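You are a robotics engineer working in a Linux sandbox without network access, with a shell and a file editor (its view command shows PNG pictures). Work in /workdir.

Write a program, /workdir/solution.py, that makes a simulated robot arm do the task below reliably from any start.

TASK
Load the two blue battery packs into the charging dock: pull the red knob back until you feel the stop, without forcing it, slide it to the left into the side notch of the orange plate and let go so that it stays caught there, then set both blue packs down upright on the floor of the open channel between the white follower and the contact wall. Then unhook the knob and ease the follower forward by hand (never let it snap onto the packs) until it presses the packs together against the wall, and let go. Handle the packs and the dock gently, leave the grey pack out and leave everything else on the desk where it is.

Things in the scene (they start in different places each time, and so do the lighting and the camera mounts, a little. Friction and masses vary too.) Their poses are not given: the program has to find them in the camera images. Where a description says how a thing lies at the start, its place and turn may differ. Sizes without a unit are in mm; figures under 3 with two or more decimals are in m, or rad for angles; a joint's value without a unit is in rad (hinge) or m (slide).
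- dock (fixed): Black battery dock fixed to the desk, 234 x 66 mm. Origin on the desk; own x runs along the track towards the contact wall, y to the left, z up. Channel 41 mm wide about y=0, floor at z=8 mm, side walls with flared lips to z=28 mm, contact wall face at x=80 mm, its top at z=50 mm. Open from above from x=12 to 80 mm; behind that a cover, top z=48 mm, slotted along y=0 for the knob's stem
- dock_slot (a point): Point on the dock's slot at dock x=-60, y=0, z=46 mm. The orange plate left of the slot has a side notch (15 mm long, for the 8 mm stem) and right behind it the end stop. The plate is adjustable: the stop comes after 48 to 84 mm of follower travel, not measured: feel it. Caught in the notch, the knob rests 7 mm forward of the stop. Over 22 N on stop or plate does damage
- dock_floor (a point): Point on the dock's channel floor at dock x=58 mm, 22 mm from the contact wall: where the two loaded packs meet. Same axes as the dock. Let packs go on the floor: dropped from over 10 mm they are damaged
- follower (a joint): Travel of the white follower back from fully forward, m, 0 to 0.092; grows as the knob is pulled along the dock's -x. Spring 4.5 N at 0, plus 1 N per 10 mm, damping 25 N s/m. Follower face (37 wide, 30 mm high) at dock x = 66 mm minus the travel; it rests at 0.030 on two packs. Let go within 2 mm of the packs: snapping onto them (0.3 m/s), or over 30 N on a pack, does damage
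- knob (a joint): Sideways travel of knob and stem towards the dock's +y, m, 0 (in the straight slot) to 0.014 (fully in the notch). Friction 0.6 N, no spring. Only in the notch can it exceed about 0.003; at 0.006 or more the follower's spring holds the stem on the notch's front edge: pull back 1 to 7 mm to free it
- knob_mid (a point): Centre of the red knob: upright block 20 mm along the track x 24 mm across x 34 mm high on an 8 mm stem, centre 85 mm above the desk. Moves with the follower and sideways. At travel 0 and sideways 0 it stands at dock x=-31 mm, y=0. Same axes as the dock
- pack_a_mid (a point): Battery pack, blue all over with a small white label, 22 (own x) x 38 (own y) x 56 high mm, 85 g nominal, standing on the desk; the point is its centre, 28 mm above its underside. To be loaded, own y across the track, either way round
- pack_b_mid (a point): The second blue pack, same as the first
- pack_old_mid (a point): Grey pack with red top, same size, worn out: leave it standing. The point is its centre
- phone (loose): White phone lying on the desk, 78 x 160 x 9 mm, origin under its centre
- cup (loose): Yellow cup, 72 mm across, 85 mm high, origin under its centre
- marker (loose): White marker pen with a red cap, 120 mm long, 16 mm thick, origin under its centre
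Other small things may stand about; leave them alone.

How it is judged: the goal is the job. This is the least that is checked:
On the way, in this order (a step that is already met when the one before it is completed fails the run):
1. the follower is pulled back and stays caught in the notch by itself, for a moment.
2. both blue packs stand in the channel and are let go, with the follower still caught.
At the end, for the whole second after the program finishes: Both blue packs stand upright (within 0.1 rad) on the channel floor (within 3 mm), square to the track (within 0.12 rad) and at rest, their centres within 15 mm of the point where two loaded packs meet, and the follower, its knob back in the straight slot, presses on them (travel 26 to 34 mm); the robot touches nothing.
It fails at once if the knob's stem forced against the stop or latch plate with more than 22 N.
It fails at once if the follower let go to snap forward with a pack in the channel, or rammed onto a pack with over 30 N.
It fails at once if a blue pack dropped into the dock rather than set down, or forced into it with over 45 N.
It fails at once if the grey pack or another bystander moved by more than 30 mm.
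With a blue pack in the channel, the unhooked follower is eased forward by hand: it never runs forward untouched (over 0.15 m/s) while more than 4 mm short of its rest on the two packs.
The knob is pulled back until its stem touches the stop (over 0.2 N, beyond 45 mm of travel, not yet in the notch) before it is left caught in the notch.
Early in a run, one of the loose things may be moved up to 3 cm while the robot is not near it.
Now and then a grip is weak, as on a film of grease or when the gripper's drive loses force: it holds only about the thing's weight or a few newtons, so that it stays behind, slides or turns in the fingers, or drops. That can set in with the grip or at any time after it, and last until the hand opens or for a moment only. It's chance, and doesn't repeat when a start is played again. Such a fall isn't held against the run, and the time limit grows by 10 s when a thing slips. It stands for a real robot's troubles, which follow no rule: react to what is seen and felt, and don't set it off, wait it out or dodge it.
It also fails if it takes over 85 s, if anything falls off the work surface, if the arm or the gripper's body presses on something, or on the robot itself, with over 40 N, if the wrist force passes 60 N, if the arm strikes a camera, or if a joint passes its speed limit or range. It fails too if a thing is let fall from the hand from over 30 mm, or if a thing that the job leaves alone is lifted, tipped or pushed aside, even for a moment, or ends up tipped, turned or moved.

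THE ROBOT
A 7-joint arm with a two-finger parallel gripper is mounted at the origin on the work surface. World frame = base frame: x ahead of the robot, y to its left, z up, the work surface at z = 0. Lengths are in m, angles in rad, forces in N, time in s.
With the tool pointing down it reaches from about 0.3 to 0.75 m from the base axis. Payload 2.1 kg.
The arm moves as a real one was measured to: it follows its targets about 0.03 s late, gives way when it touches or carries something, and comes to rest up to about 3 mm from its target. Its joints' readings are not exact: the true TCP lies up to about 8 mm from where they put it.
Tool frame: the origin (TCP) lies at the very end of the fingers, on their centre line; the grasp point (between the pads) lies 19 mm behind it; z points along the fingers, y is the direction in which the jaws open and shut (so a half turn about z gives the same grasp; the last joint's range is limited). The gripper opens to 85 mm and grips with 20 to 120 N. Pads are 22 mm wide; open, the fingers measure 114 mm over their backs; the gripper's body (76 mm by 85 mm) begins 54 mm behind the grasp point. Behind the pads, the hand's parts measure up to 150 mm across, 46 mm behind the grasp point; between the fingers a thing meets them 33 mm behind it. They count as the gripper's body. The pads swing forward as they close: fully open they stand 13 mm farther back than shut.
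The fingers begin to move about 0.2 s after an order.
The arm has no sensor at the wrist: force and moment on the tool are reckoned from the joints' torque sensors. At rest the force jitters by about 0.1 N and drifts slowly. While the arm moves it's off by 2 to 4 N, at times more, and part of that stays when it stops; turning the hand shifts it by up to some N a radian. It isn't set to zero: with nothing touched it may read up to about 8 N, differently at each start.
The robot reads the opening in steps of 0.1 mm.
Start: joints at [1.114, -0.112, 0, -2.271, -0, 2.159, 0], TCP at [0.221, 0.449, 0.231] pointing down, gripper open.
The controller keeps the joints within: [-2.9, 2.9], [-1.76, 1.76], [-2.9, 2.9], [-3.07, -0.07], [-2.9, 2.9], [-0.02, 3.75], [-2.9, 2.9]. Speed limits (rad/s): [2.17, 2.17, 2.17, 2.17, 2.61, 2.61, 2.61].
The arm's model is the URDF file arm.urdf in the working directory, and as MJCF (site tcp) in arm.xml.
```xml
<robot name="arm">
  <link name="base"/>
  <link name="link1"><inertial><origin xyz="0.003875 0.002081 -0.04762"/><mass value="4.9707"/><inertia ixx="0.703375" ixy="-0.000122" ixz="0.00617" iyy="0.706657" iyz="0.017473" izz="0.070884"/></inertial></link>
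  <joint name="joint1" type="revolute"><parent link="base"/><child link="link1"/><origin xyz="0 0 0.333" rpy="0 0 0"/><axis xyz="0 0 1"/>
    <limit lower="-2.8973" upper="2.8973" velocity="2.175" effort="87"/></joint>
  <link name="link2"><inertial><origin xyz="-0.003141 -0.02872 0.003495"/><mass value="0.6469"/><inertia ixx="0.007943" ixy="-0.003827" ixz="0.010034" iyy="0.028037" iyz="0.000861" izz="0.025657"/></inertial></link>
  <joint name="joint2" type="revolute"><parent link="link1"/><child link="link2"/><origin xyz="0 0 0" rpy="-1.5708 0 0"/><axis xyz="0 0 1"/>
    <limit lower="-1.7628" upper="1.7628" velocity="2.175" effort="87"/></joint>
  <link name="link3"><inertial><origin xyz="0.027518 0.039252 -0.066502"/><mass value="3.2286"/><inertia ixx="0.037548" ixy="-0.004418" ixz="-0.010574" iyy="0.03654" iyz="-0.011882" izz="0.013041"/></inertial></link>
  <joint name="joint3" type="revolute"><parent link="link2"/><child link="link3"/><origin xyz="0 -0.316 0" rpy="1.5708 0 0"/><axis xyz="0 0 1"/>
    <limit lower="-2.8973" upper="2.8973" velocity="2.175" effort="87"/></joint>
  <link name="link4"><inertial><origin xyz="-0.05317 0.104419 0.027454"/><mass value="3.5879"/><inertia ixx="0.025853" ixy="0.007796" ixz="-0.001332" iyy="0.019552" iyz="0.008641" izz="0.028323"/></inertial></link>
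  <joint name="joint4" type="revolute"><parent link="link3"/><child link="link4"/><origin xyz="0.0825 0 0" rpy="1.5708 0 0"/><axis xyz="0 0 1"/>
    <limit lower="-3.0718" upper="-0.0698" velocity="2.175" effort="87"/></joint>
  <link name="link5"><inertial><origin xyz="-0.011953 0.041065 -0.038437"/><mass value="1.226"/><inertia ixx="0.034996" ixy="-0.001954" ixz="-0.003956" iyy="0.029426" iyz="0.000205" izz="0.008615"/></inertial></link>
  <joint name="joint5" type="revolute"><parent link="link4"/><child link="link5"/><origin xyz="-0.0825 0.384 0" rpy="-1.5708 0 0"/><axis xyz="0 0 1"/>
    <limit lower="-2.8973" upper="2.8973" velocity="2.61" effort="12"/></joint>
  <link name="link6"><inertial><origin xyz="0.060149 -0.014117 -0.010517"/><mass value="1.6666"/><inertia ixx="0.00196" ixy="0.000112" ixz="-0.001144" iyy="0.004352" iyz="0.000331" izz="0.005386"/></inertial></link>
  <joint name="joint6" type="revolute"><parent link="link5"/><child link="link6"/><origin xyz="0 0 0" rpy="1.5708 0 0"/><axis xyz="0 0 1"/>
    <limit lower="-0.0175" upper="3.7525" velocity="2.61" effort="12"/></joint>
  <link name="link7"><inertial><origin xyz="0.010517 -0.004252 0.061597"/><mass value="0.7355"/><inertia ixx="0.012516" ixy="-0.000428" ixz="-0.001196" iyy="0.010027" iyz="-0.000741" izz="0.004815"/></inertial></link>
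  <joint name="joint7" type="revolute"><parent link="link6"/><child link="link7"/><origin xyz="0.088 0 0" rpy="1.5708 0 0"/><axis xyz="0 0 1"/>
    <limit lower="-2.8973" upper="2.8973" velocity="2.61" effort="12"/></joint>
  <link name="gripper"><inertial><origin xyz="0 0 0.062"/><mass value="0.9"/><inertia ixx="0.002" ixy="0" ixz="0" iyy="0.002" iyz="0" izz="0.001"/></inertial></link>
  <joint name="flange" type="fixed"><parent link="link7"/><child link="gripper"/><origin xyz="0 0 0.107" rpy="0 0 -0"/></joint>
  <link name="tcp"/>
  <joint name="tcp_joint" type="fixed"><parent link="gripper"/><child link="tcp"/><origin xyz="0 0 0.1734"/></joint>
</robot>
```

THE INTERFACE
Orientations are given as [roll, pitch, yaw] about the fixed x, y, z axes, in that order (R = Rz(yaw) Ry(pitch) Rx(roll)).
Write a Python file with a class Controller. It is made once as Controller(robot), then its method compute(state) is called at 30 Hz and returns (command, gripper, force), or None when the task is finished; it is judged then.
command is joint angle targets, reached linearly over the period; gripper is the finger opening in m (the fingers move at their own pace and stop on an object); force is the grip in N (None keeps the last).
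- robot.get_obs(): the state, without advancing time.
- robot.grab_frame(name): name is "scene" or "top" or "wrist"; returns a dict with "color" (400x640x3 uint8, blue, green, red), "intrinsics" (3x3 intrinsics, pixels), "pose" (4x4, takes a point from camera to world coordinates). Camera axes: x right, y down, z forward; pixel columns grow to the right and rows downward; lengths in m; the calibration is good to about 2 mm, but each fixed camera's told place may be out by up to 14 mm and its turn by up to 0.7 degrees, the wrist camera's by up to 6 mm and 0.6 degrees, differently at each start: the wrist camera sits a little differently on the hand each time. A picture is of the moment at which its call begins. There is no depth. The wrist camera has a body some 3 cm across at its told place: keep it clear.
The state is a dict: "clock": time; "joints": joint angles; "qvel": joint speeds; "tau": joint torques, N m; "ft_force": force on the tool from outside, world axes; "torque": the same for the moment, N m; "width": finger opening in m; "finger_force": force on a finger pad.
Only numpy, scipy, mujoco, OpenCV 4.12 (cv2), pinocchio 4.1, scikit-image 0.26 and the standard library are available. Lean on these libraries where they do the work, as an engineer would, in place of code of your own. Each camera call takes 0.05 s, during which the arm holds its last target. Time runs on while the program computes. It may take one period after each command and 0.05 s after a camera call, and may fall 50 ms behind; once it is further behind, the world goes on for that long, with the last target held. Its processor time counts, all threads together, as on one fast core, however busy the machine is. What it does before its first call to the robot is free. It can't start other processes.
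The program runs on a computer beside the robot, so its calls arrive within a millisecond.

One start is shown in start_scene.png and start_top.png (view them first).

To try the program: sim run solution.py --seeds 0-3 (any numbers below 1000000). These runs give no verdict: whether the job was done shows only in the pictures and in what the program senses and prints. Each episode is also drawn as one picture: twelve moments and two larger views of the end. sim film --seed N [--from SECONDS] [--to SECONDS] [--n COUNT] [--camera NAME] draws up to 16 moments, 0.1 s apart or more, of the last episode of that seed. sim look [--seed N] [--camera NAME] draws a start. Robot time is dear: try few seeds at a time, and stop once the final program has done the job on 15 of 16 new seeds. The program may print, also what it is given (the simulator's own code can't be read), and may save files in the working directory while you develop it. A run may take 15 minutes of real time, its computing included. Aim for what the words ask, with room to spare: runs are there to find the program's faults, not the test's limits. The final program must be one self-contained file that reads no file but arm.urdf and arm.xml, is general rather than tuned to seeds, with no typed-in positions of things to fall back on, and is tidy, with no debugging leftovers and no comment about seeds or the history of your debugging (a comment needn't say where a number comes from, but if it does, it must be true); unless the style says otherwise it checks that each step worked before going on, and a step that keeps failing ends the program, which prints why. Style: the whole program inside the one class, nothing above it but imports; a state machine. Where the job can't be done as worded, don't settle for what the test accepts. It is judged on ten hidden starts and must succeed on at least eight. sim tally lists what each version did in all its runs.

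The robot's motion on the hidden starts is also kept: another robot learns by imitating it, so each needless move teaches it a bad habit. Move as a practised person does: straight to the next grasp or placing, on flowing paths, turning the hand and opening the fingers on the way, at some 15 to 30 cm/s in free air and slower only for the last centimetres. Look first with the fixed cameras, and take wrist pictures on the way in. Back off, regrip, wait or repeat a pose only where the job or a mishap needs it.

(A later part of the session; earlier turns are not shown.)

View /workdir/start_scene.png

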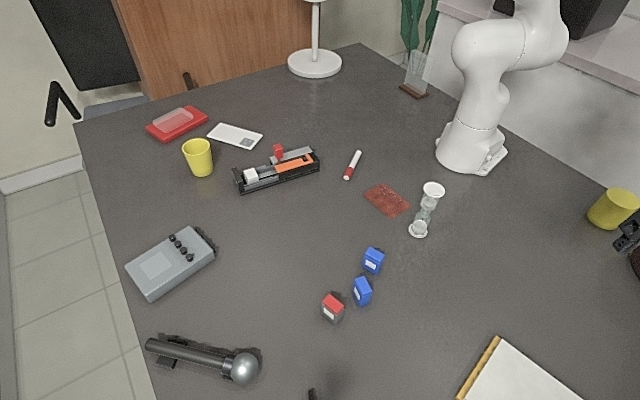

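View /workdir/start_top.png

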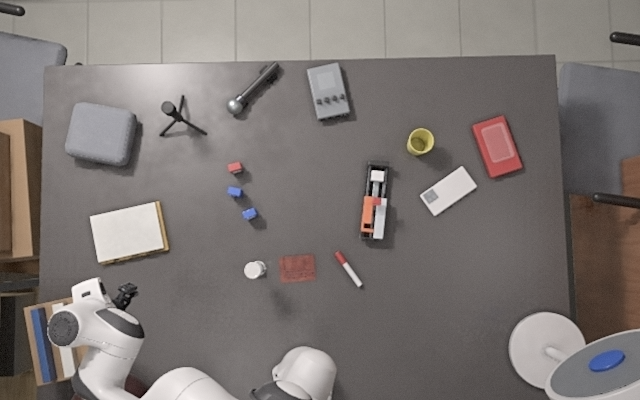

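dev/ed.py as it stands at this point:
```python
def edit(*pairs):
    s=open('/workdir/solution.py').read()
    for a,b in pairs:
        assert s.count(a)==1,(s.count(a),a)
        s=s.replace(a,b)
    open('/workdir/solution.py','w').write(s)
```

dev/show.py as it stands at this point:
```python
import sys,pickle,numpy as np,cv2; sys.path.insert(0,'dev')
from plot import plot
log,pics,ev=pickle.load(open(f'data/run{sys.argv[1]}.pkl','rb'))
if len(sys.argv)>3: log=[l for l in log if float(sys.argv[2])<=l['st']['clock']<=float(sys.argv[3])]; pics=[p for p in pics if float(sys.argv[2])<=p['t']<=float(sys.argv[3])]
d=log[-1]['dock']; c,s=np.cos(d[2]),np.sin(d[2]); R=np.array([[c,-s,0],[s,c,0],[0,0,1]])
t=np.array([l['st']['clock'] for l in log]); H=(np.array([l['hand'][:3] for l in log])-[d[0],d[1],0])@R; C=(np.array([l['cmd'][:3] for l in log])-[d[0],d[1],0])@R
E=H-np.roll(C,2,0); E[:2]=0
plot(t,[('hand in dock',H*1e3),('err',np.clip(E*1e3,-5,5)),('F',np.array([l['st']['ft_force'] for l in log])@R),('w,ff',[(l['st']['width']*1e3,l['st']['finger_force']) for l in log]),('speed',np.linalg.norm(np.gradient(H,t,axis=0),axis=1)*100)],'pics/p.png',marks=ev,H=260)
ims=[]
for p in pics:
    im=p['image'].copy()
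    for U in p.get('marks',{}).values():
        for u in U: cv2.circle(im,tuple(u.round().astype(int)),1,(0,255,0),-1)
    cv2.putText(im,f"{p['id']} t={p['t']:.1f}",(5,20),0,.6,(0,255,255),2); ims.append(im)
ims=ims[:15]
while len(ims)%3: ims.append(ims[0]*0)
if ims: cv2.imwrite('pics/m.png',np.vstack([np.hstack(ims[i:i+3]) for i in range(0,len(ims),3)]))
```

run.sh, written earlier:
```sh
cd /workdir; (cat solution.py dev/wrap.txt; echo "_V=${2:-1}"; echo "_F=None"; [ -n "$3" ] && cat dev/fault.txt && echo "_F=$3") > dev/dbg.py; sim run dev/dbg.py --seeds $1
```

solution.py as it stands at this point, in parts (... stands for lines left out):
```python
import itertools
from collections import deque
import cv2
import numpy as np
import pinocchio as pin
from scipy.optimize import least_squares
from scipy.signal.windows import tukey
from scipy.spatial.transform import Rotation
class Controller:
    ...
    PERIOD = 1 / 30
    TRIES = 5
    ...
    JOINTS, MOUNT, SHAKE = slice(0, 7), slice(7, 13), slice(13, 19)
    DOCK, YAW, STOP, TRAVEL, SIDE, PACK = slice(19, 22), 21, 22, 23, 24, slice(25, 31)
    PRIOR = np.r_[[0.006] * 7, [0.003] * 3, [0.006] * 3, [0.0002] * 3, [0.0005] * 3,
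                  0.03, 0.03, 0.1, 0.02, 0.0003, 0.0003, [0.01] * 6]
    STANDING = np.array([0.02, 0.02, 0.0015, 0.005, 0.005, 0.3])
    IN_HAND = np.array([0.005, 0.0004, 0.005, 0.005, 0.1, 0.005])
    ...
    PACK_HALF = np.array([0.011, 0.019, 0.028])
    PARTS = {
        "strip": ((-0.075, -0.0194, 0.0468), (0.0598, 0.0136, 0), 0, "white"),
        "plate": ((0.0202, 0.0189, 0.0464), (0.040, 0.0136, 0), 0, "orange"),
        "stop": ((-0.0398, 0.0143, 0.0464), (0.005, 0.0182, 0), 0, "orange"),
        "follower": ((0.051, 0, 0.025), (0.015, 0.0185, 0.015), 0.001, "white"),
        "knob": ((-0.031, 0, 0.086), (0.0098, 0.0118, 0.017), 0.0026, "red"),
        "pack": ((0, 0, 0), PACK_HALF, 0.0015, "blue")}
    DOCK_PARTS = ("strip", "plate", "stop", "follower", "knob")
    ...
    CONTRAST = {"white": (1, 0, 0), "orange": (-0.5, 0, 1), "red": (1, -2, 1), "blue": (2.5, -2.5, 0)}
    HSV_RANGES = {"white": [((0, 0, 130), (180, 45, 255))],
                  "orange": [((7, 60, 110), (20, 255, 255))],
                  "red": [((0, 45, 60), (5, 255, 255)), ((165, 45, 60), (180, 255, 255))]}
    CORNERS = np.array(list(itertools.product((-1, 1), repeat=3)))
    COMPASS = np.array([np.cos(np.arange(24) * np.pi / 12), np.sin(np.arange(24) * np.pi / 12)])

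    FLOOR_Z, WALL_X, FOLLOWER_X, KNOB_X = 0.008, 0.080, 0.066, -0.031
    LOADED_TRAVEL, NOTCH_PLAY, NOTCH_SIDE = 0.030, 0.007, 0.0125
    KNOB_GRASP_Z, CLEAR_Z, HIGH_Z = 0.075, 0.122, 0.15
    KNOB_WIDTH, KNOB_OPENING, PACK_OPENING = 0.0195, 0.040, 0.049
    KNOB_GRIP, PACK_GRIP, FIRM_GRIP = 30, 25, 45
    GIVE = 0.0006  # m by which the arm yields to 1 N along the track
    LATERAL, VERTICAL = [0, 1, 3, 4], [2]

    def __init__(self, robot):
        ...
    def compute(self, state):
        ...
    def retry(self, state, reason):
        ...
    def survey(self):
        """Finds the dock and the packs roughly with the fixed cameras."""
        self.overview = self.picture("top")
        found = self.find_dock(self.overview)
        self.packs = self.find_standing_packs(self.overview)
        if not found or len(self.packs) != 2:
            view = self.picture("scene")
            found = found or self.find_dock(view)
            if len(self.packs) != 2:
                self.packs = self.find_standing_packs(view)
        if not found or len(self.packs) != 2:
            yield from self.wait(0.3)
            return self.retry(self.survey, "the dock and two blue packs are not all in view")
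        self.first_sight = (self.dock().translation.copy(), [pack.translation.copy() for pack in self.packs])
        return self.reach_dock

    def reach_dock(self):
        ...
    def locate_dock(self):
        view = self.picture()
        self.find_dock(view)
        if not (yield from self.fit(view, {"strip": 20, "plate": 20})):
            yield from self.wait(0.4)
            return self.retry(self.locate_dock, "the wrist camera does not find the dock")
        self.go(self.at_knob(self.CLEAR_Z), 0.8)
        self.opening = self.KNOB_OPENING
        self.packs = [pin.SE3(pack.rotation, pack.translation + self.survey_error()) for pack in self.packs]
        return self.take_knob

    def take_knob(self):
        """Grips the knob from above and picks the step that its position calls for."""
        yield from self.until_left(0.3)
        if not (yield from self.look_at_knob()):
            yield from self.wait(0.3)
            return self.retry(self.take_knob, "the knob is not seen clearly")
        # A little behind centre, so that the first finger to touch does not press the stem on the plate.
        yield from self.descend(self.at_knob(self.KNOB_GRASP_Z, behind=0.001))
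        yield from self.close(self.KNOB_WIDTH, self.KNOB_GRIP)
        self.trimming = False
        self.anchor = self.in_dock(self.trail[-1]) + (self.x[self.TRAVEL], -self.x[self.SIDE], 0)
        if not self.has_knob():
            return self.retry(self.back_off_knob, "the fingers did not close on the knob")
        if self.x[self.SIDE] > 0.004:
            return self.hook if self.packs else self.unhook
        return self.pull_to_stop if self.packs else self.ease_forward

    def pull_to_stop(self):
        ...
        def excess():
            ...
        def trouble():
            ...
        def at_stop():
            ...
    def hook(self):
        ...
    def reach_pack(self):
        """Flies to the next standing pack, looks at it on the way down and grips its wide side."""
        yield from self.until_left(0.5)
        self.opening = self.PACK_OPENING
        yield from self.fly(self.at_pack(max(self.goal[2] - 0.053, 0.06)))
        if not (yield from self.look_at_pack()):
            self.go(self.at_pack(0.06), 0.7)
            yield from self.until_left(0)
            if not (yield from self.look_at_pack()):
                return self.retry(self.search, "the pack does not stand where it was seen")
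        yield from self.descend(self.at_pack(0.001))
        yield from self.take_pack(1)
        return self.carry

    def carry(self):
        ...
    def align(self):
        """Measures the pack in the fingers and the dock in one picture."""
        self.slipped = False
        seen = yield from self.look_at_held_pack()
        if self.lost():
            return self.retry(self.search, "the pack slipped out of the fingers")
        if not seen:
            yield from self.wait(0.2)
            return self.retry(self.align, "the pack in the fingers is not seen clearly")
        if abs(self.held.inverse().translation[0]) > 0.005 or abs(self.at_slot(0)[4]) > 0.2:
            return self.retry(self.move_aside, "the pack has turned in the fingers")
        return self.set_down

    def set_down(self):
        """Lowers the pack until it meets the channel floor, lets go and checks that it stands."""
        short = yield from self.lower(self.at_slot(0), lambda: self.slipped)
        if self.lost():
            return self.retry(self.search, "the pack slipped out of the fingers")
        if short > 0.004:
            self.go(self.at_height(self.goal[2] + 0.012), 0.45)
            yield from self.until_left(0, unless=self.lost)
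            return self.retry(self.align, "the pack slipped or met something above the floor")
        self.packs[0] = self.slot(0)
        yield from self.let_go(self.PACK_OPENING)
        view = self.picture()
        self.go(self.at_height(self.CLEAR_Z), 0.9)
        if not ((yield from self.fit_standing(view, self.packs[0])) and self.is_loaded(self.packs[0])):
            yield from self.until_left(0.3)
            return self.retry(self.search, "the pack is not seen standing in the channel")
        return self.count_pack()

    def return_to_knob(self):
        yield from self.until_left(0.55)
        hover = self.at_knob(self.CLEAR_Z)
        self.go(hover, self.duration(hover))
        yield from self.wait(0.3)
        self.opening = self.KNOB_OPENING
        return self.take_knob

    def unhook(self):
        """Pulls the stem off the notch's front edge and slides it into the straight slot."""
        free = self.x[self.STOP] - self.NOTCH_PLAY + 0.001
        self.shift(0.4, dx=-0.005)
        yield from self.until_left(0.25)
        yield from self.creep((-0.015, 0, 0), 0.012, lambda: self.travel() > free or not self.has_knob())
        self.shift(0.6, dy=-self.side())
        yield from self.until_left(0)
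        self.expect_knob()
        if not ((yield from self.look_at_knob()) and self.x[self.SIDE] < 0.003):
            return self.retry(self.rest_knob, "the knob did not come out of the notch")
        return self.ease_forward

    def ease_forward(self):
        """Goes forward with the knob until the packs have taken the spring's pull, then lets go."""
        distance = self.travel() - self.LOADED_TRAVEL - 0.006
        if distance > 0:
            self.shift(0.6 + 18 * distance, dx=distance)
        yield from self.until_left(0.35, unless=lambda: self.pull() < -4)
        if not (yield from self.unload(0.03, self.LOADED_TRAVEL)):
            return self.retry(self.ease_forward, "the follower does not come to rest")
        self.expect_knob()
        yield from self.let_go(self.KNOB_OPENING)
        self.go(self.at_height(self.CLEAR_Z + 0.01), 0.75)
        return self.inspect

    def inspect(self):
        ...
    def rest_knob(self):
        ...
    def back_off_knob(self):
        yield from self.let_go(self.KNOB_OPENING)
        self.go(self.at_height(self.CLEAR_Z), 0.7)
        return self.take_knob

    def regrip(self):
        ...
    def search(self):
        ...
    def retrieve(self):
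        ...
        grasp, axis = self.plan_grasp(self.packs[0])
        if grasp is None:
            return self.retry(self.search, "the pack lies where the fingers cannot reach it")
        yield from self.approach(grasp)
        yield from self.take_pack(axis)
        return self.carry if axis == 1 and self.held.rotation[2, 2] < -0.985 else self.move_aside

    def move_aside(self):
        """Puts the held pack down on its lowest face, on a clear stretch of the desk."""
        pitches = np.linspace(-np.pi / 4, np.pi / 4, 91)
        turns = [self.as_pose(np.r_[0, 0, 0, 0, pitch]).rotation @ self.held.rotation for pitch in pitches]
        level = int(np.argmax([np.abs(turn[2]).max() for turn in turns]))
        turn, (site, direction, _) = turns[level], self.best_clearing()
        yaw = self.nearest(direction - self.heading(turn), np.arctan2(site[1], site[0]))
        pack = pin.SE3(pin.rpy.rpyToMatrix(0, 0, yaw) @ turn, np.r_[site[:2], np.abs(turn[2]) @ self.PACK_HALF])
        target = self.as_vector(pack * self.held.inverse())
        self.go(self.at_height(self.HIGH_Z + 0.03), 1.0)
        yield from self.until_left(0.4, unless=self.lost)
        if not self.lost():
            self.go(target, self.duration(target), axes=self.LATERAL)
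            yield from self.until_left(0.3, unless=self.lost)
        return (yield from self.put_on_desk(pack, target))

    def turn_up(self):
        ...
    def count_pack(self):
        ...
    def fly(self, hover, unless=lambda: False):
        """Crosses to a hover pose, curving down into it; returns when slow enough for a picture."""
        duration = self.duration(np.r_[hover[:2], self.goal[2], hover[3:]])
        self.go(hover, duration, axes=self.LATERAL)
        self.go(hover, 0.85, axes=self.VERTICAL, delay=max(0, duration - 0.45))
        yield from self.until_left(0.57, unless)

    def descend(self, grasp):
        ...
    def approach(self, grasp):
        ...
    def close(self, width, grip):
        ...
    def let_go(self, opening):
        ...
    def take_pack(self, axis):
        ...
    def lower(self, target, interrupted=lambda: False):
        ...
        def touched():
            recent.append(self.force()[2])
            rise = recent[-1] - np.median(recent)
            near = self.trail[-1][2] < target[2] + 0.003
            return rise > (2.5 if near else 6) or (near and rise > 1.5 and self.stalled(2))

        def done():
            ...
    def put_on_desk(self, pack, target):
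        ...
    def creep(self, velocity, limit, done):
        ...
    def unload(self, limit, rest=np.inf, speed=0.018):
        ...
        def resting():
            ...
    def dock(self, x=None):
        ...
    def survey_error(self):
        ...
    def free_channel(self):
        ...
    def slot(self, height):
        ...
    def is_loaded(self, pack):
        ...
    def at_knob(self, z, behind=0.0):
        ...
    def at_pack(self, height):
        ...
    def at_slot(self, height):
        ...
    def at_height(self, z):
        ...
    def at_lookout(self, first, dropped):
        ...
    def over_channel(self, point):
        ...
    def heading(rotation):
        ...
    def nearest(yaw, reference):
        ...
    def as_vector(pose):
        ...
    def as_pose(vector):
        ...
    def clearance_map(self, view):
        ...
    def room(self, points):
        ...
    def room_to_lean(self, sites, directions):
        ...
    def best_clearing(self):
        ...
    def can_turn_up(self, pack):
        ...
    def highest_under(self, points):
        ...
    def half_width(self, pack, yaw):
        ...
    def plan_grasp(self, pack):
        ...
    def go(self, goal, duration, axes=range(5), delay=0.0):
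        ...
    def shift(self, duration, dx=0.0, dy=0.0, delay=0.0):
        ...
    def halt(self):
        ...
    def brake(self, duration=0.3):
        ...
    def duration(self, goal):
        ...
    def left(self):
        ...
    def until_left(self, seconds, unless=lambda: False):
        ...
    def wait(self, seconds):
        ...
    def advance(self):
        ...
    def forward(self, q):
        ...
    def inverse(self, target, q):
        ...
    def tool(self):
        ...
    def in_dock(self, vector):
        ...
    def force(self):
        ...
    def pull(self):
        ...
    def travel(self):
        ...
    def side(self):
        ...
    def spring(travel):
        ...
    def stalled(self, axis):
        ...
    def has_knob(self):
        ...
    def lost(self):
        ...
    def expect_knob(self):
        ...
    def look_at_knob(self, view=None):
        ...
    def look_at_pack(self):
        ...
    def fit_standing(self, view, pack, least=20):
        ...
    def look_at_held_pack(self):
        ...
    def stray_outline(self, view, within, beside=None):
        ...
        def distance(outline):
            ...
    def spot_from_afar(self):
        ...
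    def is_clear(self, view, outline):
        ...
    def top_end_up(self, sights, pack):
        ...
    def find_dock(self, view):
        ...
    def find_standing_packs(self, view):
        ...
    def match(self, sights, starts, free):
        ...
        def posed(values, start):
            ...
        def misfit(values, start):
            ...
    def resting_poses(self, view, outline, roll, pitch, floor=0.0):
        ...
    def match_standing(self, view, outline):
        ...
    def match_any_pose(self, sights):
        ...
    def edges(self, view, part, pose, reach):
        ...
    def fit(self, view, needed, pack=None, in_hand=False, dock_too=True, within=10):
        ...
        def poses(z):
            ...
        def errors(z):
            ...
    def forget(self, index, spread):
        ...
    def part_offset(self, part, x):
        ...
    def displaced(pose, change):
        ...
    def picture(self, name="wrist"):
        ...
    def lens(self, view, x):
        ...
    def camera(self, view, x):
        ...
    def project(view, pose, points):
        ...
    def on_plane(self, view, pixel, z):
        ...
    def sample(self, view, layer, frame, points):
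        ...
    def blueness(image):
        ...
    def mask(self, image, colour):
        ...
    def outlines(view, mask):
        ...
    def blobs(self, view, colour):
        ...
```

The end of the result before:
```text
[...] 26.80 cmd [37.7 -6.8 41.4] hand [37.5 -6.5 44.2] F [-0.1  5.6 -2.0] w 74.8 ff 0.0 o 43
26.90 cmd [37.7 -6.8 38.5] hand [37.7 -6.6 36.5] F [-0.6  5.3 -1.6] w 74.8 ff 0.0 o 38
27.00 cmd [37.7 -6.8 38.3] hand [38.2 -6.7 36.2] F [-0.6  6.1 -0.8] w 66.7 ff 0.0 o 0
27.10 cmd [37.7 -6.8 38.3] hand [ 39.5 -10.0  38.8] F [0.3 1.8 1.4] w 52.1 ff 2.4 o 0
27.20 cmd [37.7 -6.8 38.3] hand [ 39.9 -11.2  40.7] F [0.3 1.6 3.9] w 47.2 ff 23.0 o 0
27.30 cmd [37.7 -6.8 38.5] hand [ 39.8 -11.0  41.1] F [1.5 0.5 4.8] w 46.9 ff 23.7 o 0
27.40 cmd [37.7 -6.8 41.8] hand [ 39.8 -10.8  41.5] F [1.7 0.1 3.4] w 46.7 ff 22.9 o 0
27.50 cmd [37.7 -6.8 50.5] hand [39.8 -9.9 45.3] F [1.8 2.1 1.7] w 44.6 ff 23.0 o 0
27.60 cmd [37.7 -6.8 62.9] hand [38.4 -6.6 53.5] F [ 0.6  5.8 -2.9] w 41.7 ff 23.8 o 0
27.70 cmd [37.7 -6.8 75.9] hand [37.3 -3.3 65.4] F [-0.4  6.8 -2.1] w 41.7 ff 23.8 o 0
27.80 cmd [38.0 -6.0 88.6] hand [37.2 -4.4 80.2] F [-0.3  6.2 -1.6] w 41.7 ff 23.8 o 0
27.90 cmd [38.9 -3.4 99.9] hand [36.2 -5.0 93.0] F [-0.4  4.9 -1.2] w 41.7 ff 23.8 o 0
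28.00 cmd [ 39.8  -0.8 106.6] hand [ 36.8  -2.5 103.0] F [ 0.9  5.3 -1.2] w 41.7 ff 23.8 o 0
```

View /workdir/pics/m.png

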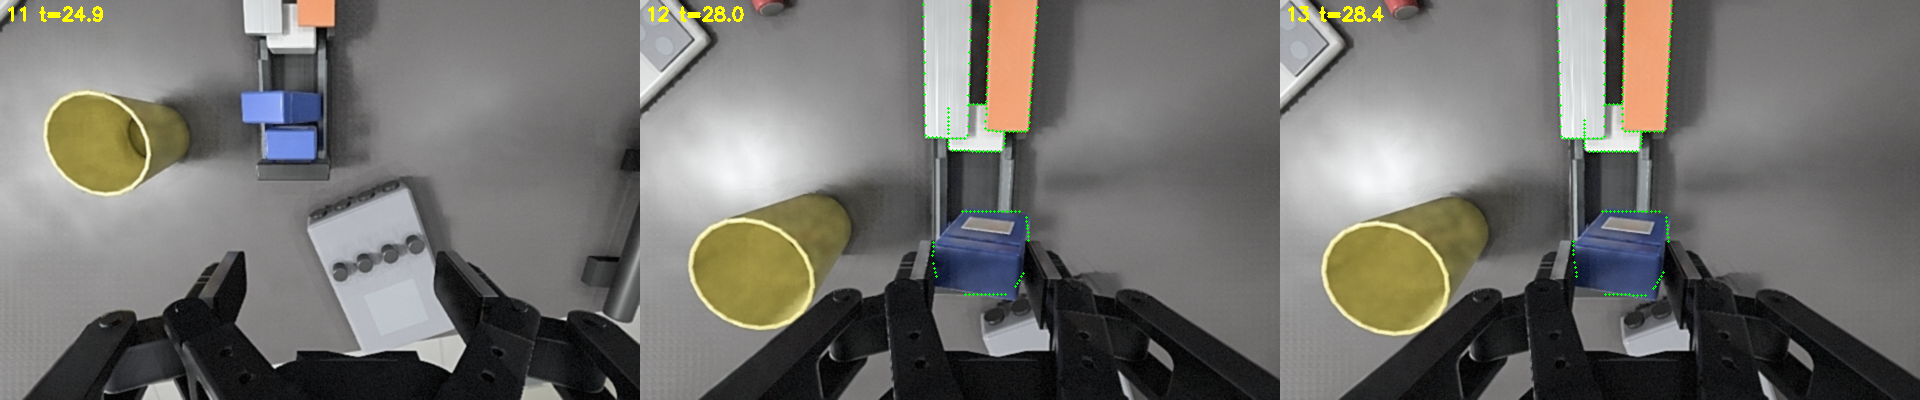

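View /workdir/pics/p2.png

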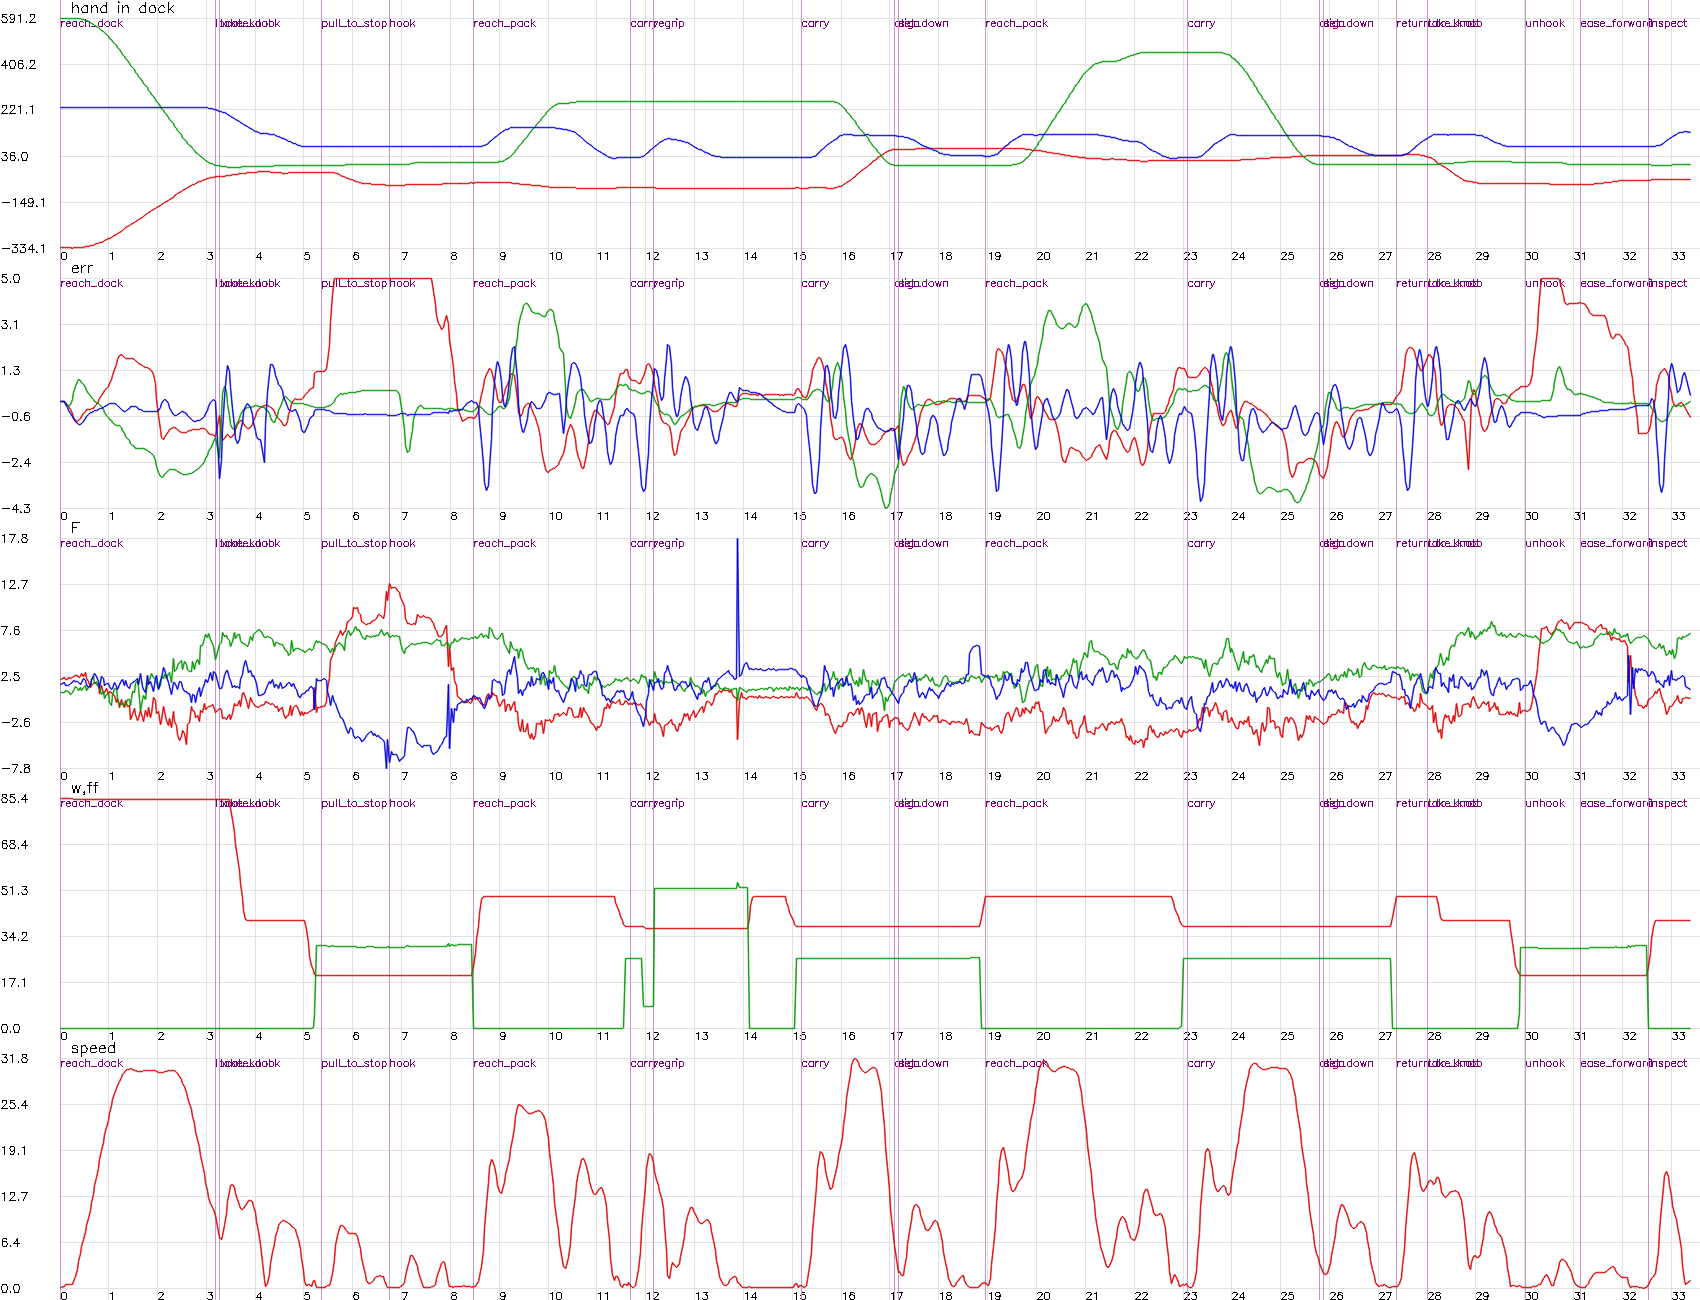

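```bash
cd /workdir; python - <<'E'
import sys; sys.path.insert(0,'dev')
from ed import edit
edit(('''            return rise > (2.5 if near else 6) or (near and rise > 1.5 and self.stalled(2))
''','''            held_up = self.stalled(2) and self.trail[-1][2] > self.pose[2] + 0.0018
            return rise > (3 if near else 6) or (near and held_up)
'''),
('''        self.slipped = False
        seen = yield from self.look_at_held_pack()
''','''        self.slipped = False
        seen = (yield from self.look_at_held_pack()) or (yield from self.look_at_held_pack())
'''),
('''        if not seen:
            yield from self.wait(0.2)
            return self.retry(self.align, "the pack in the fingers is not seen clearly")
        if abs(self.held.inverse().translation[0]) > 0.005 or abs(self.at_slot(0)[4]) > 0.2:
            return self.retry(self.move_aside, "the pack has turned in the fingers")
''','''        square = self.state["width"] < 2 * self.PACK_HALF[1] + 0.0015 and abs(self.at_slot(0)[4]) < 0.2
        if not (seen and square and abs(self.held.inverse().translation[0]) < 0.005):
            return self.retry(self.move_aside, "the pack does not sit squarely in the fingers")
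'''),
('KNOB_GRASP_Z, CLEAR_Z, HIGH_Z = 0.075, 0.122, 0.15','KNOB_GRASP_Z, KNOB_HOVER_Z, CLEAR_Z, HIGH_Z = 0.075, 0.115, 0.132, 0.15'),
('''for pack in self.packs]
        return self.take_knob
''','''for pack in self.packs]
        yield from self.sink(self.KNOB_HOVER_Z)
        return self.take_knob
'''),
('''        yield from self.until_left(0.3)
        if not (yield from self.look_at_knob()):''','''        if not (yield from self.look_at_knob()):'''),
('''        yield from self.until_left(0.55)
        hover = self.at_knob(self.CLEAR_Z)
        self.go(hover, self.duration(hover))
        yield from self.wait(0.3)
        self.opening = self.KNOB_OPENING
        return self.take_knob
''','''        yield from self.until_left(0.55)
        self.opening = self.KNOB_OPENING
        yield from self.fly(self.at_knob(self.KNOB_HOVER_Z))
        return self.take_knob
'''),
('''        self.go(self.at_height(self.CLEAR_Z + 0.01), 0.75)''','''        self.go(self.at_height(self.CLEAR_Z), 0.75)'''),
('''        self.go(self.at_height(self.CLEAR_Z), 0.7)
        return self.take_knob''','''        self.go(self.at_height(self.CLEAR_Z), 0.7)
        yield from self.until_left(0)
        return self.take_knob'''),
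('''        """Crosses to a hover pose, curving down into it; returns when slow enough for a picture."""
        duration = self.duration(np.r_[hover[:2], self.goal[2], hover[3:]])
        self.go(hover, duration, axes=self.LATERAL)
        self.go(hover, 0.85, axes=self.VERTICAL, delay=max(0, duration - 0.45))
        yield from self.until_left(0.57, unless)
''','''        """Crosses to a hover pose at the present height and curves down into it."""
        self.go(hover, self.duration(np.r_[hover[:2], self.goal[2], hover[3:]]), axes=self.LATERAL)
        yield from self.sink(hover[2], unless)

    def sink(self, z, unless=lambda: False):
        """Blends the end of the moves under way into a gentle descent; returns when slow enough for a picture."""
        self.go(self.at_height(z), 0.85, delay=max(0, self.left() - 0.45))
        yield from self.until_left(0.57, unless)
'''),
('''        self.go(self.at_height(self.CLEAR_Z), 0.9)''','''        self.go(self.at_height(self.CLEAR_Z), 0.95)'''),
('''            yield from self.until_left(0)
            return self.retry(self.align''' if 0 else '''    def move_aside(self):
''','''    def move_aside(self):
'''),
)
E
bash dev/run.sh 12-12 0 "drop(1,height=0.06)"; bash dev/run.sh 59-59 1; python dev/show.py 21
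```

View /workdir/pics/p.png

View /workdir/pics/m.png

```text
seed 12: ran (65.33 s)
  peaks (forces smoothed over 0.04 s; joint_speed as a share of its limit): {'wrist_N': 17.83, 'joint_speed': 0.81}
  printed:
      15.4 lowered 0.4
      INJECT 21.75
      22.0 lowered 38.4
      DIP 21.98 set_down ff 0.0
    Trying again: the pack slipped or met something above the floor.
      22.3 pic9 ok=False [31, 32, 0, 36, 0, 22] stop/trav/side [80.3 72.5 11.9] pack [0. 0. 0. 0. 0. 0.]
    Trying again: the pack slipped out of the fingers.
      24.5 match n=1 resting=False (array([36.3, -6.7, 55.3]), array([-1., 41., 91.]))
        labelled False [ -7. -40.  91.]
      25.8 match n=2 resting=False (array([36.3, -6.8, 45.2]), array([ 3., 48., 87.]))
        labelled False [-10. -48.  87.]
    Trying again: the pack is not in its place.
      28.4 pic12 ok=False [36, 42, 0, 24, 0, 25] stop/trav/side [80.3 72.5 11.9] pack [0. 0. 0. 0. 0. 0.]
      28.4 pic12 ok=False [36, 42, 0, 24, 0, 21] stop/trav/side [80.3 72.5 11.9] pack [0. 0. 0. 0. 0. 0.]
      28.5 pic13 ok=False [36, 43, 0, 28, 0, 30] stop/trav/side [80.3 72.5 11.9] pack [0. 0. 0. 0. 0. 0.]
    Trying again: the pack does not sit squarely in the fingers.
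      32.9 lowered 25.1
      35.5 match n=1 resting=True (array([-331.4,  336.6,   11. ]), array([-100.,    0.,    0.]))
        labelled True [-56.  83.  -0.]
    Trying again: the pack has fallen over.
      43.0 lowered -0.5
      45.6 match n=1 resting=True (array([-332.5,  337.5,   28. ]), array([  0.,   0., 100.]))
        labelled True [  0.   0. 100.]
    Trying again: the pack is not in its place.
      DIP 47.40 carry ff 9.6
    Trying again: the grip is too weak to lift the pack.
      DIP 52.92 carry ff 18.3
      56.7 lowered -3.6
    Both packs are loaded.
    reach_dock@0.0 locate_dock@3.2 take_knob@4.3 pull_to_stop@5.5 hook@7.2 reach_pack@9.0 carry@12.1 align@13.9 set_down@14.0 reach_pack@15.8 carry@19.3 align@21.4 set_down@21.4 align@22.3 search@22.4 retrieve@25.8 carry@27.6 align@28.4 move_aside@28.6 search@33.2 turn_up@35.5 search@43.2 retrieve@45.6 carry@47.3 regrip@47.7 reach_pack@48.1 carry@52.0 align@54.9 set_down@55.0 return_to_knob@57.0 take_knob@58.6 unhook@59.9 ease_forward@61.1 inspect@63.2
    log 20 final [80.3 30.3  0.5] max cpu ms 68
seed 12 drawn, picture: /workdir/pics/film_27_12.png
1 run
seed 59: ran (30.32 s)
  peaks (forces smoothed over 0.04 s; joint_speed as a share of its limit): {'wrist_N': 16.27, 'joint_speed': 0.71}
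  printed:
      2.8 pic1 ok=True [41, 44, 19, 12, 8] stop/trav/side [52.   0.1  0. ] mount [ 0.   0.6 -1.9]
      3.8 pic2 ok=True [36, 54, 26, 18, 12] stop/trav/side [51.9  0.1 -0.1] mount [ 1.2  0.4 -2.6]
      7.8 pic3 ok=True [19, 49, 20, 22, 17] stop/trav/side [51.9 44.5 11. ] mount [ 1.2  0.9 -1.6]
      9.9 pic4 ok=True [36] stop/trav/side [51.9 44.5 11. ] pack [ -0.1   0.1  -0.2   0.9   0.4 -27.7]
      13.2 pic5 ok=True [28, 46, 0, 26, 0, 74] stop/trav/side [51.9 44.5 11.1] pack [ 1.3 -0.3 -0.2 -3.8  6.2  0.2]
      14.8 lowered -0.7
      15.1 pic6 ok=True [75] stop/trav/side [51.9 44.5 11. ] pack [-1.   0.6 -0.9 -1.7 -4.6  1.7]
      17.2 pic7 ok=True [32] stop/trav/side [51.9 44.5 11. ] pack [-0.7  0.3 -0.8  0.9 -0.1 18.3]
      21.0 pic8 ok=True [36, 44, 3, 23, 6, 63] stop/trav/side [51.9 44.4 11.2] pack [ 0.4 -0.2 -0.6 -2.4 -3.2  0.3]
      22.6 lowered -0.5
      22.9 pic9 ok=True [47] stop/trav/side [51.9 44.4 11.2] pack [ -0.3  -0.1   0.1   0.3   0.1 -15.3]
      24.5 pic10 ok=True [38, 48, 26, 18, 12] stop/trav/side [51.8 44.5 11.2] mount [ 1.1  1.9 -2.2]
      26.7 pic11 ok=True [38, 60, 27, 23, 17] stop/trav/side [51.8 48.6  0.7] mount [ 1.1  1.9 -2.1]
      28.9 pic12 ok=True [41, 52, 26, 12, 12] stop/trav/side [51.8 30.2 -0.1] mount [ 1.1  1.9 -2. ]
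    Both packs are loaded.
    reach_dock@0.0 locate_dock@2.8 take_knob@3.8 pull_to_stop@5.0 hook@6.5 reach_pack@8.1 carry@11.3 align@13.2 set_down@13.3 reach_pack@15.2 carry@18.9 align@21.0 set_down@21.1 return_to_knob@22.9 take_knob@24.5 unhook@25.7 ease_forward@26.8 inspect@28.2
    log 21 final [51.8 30.2 -0.1] max cpu ms 95
seed 59 drawn, picture: /workdir/pics/film_28_59.png
1 run
```

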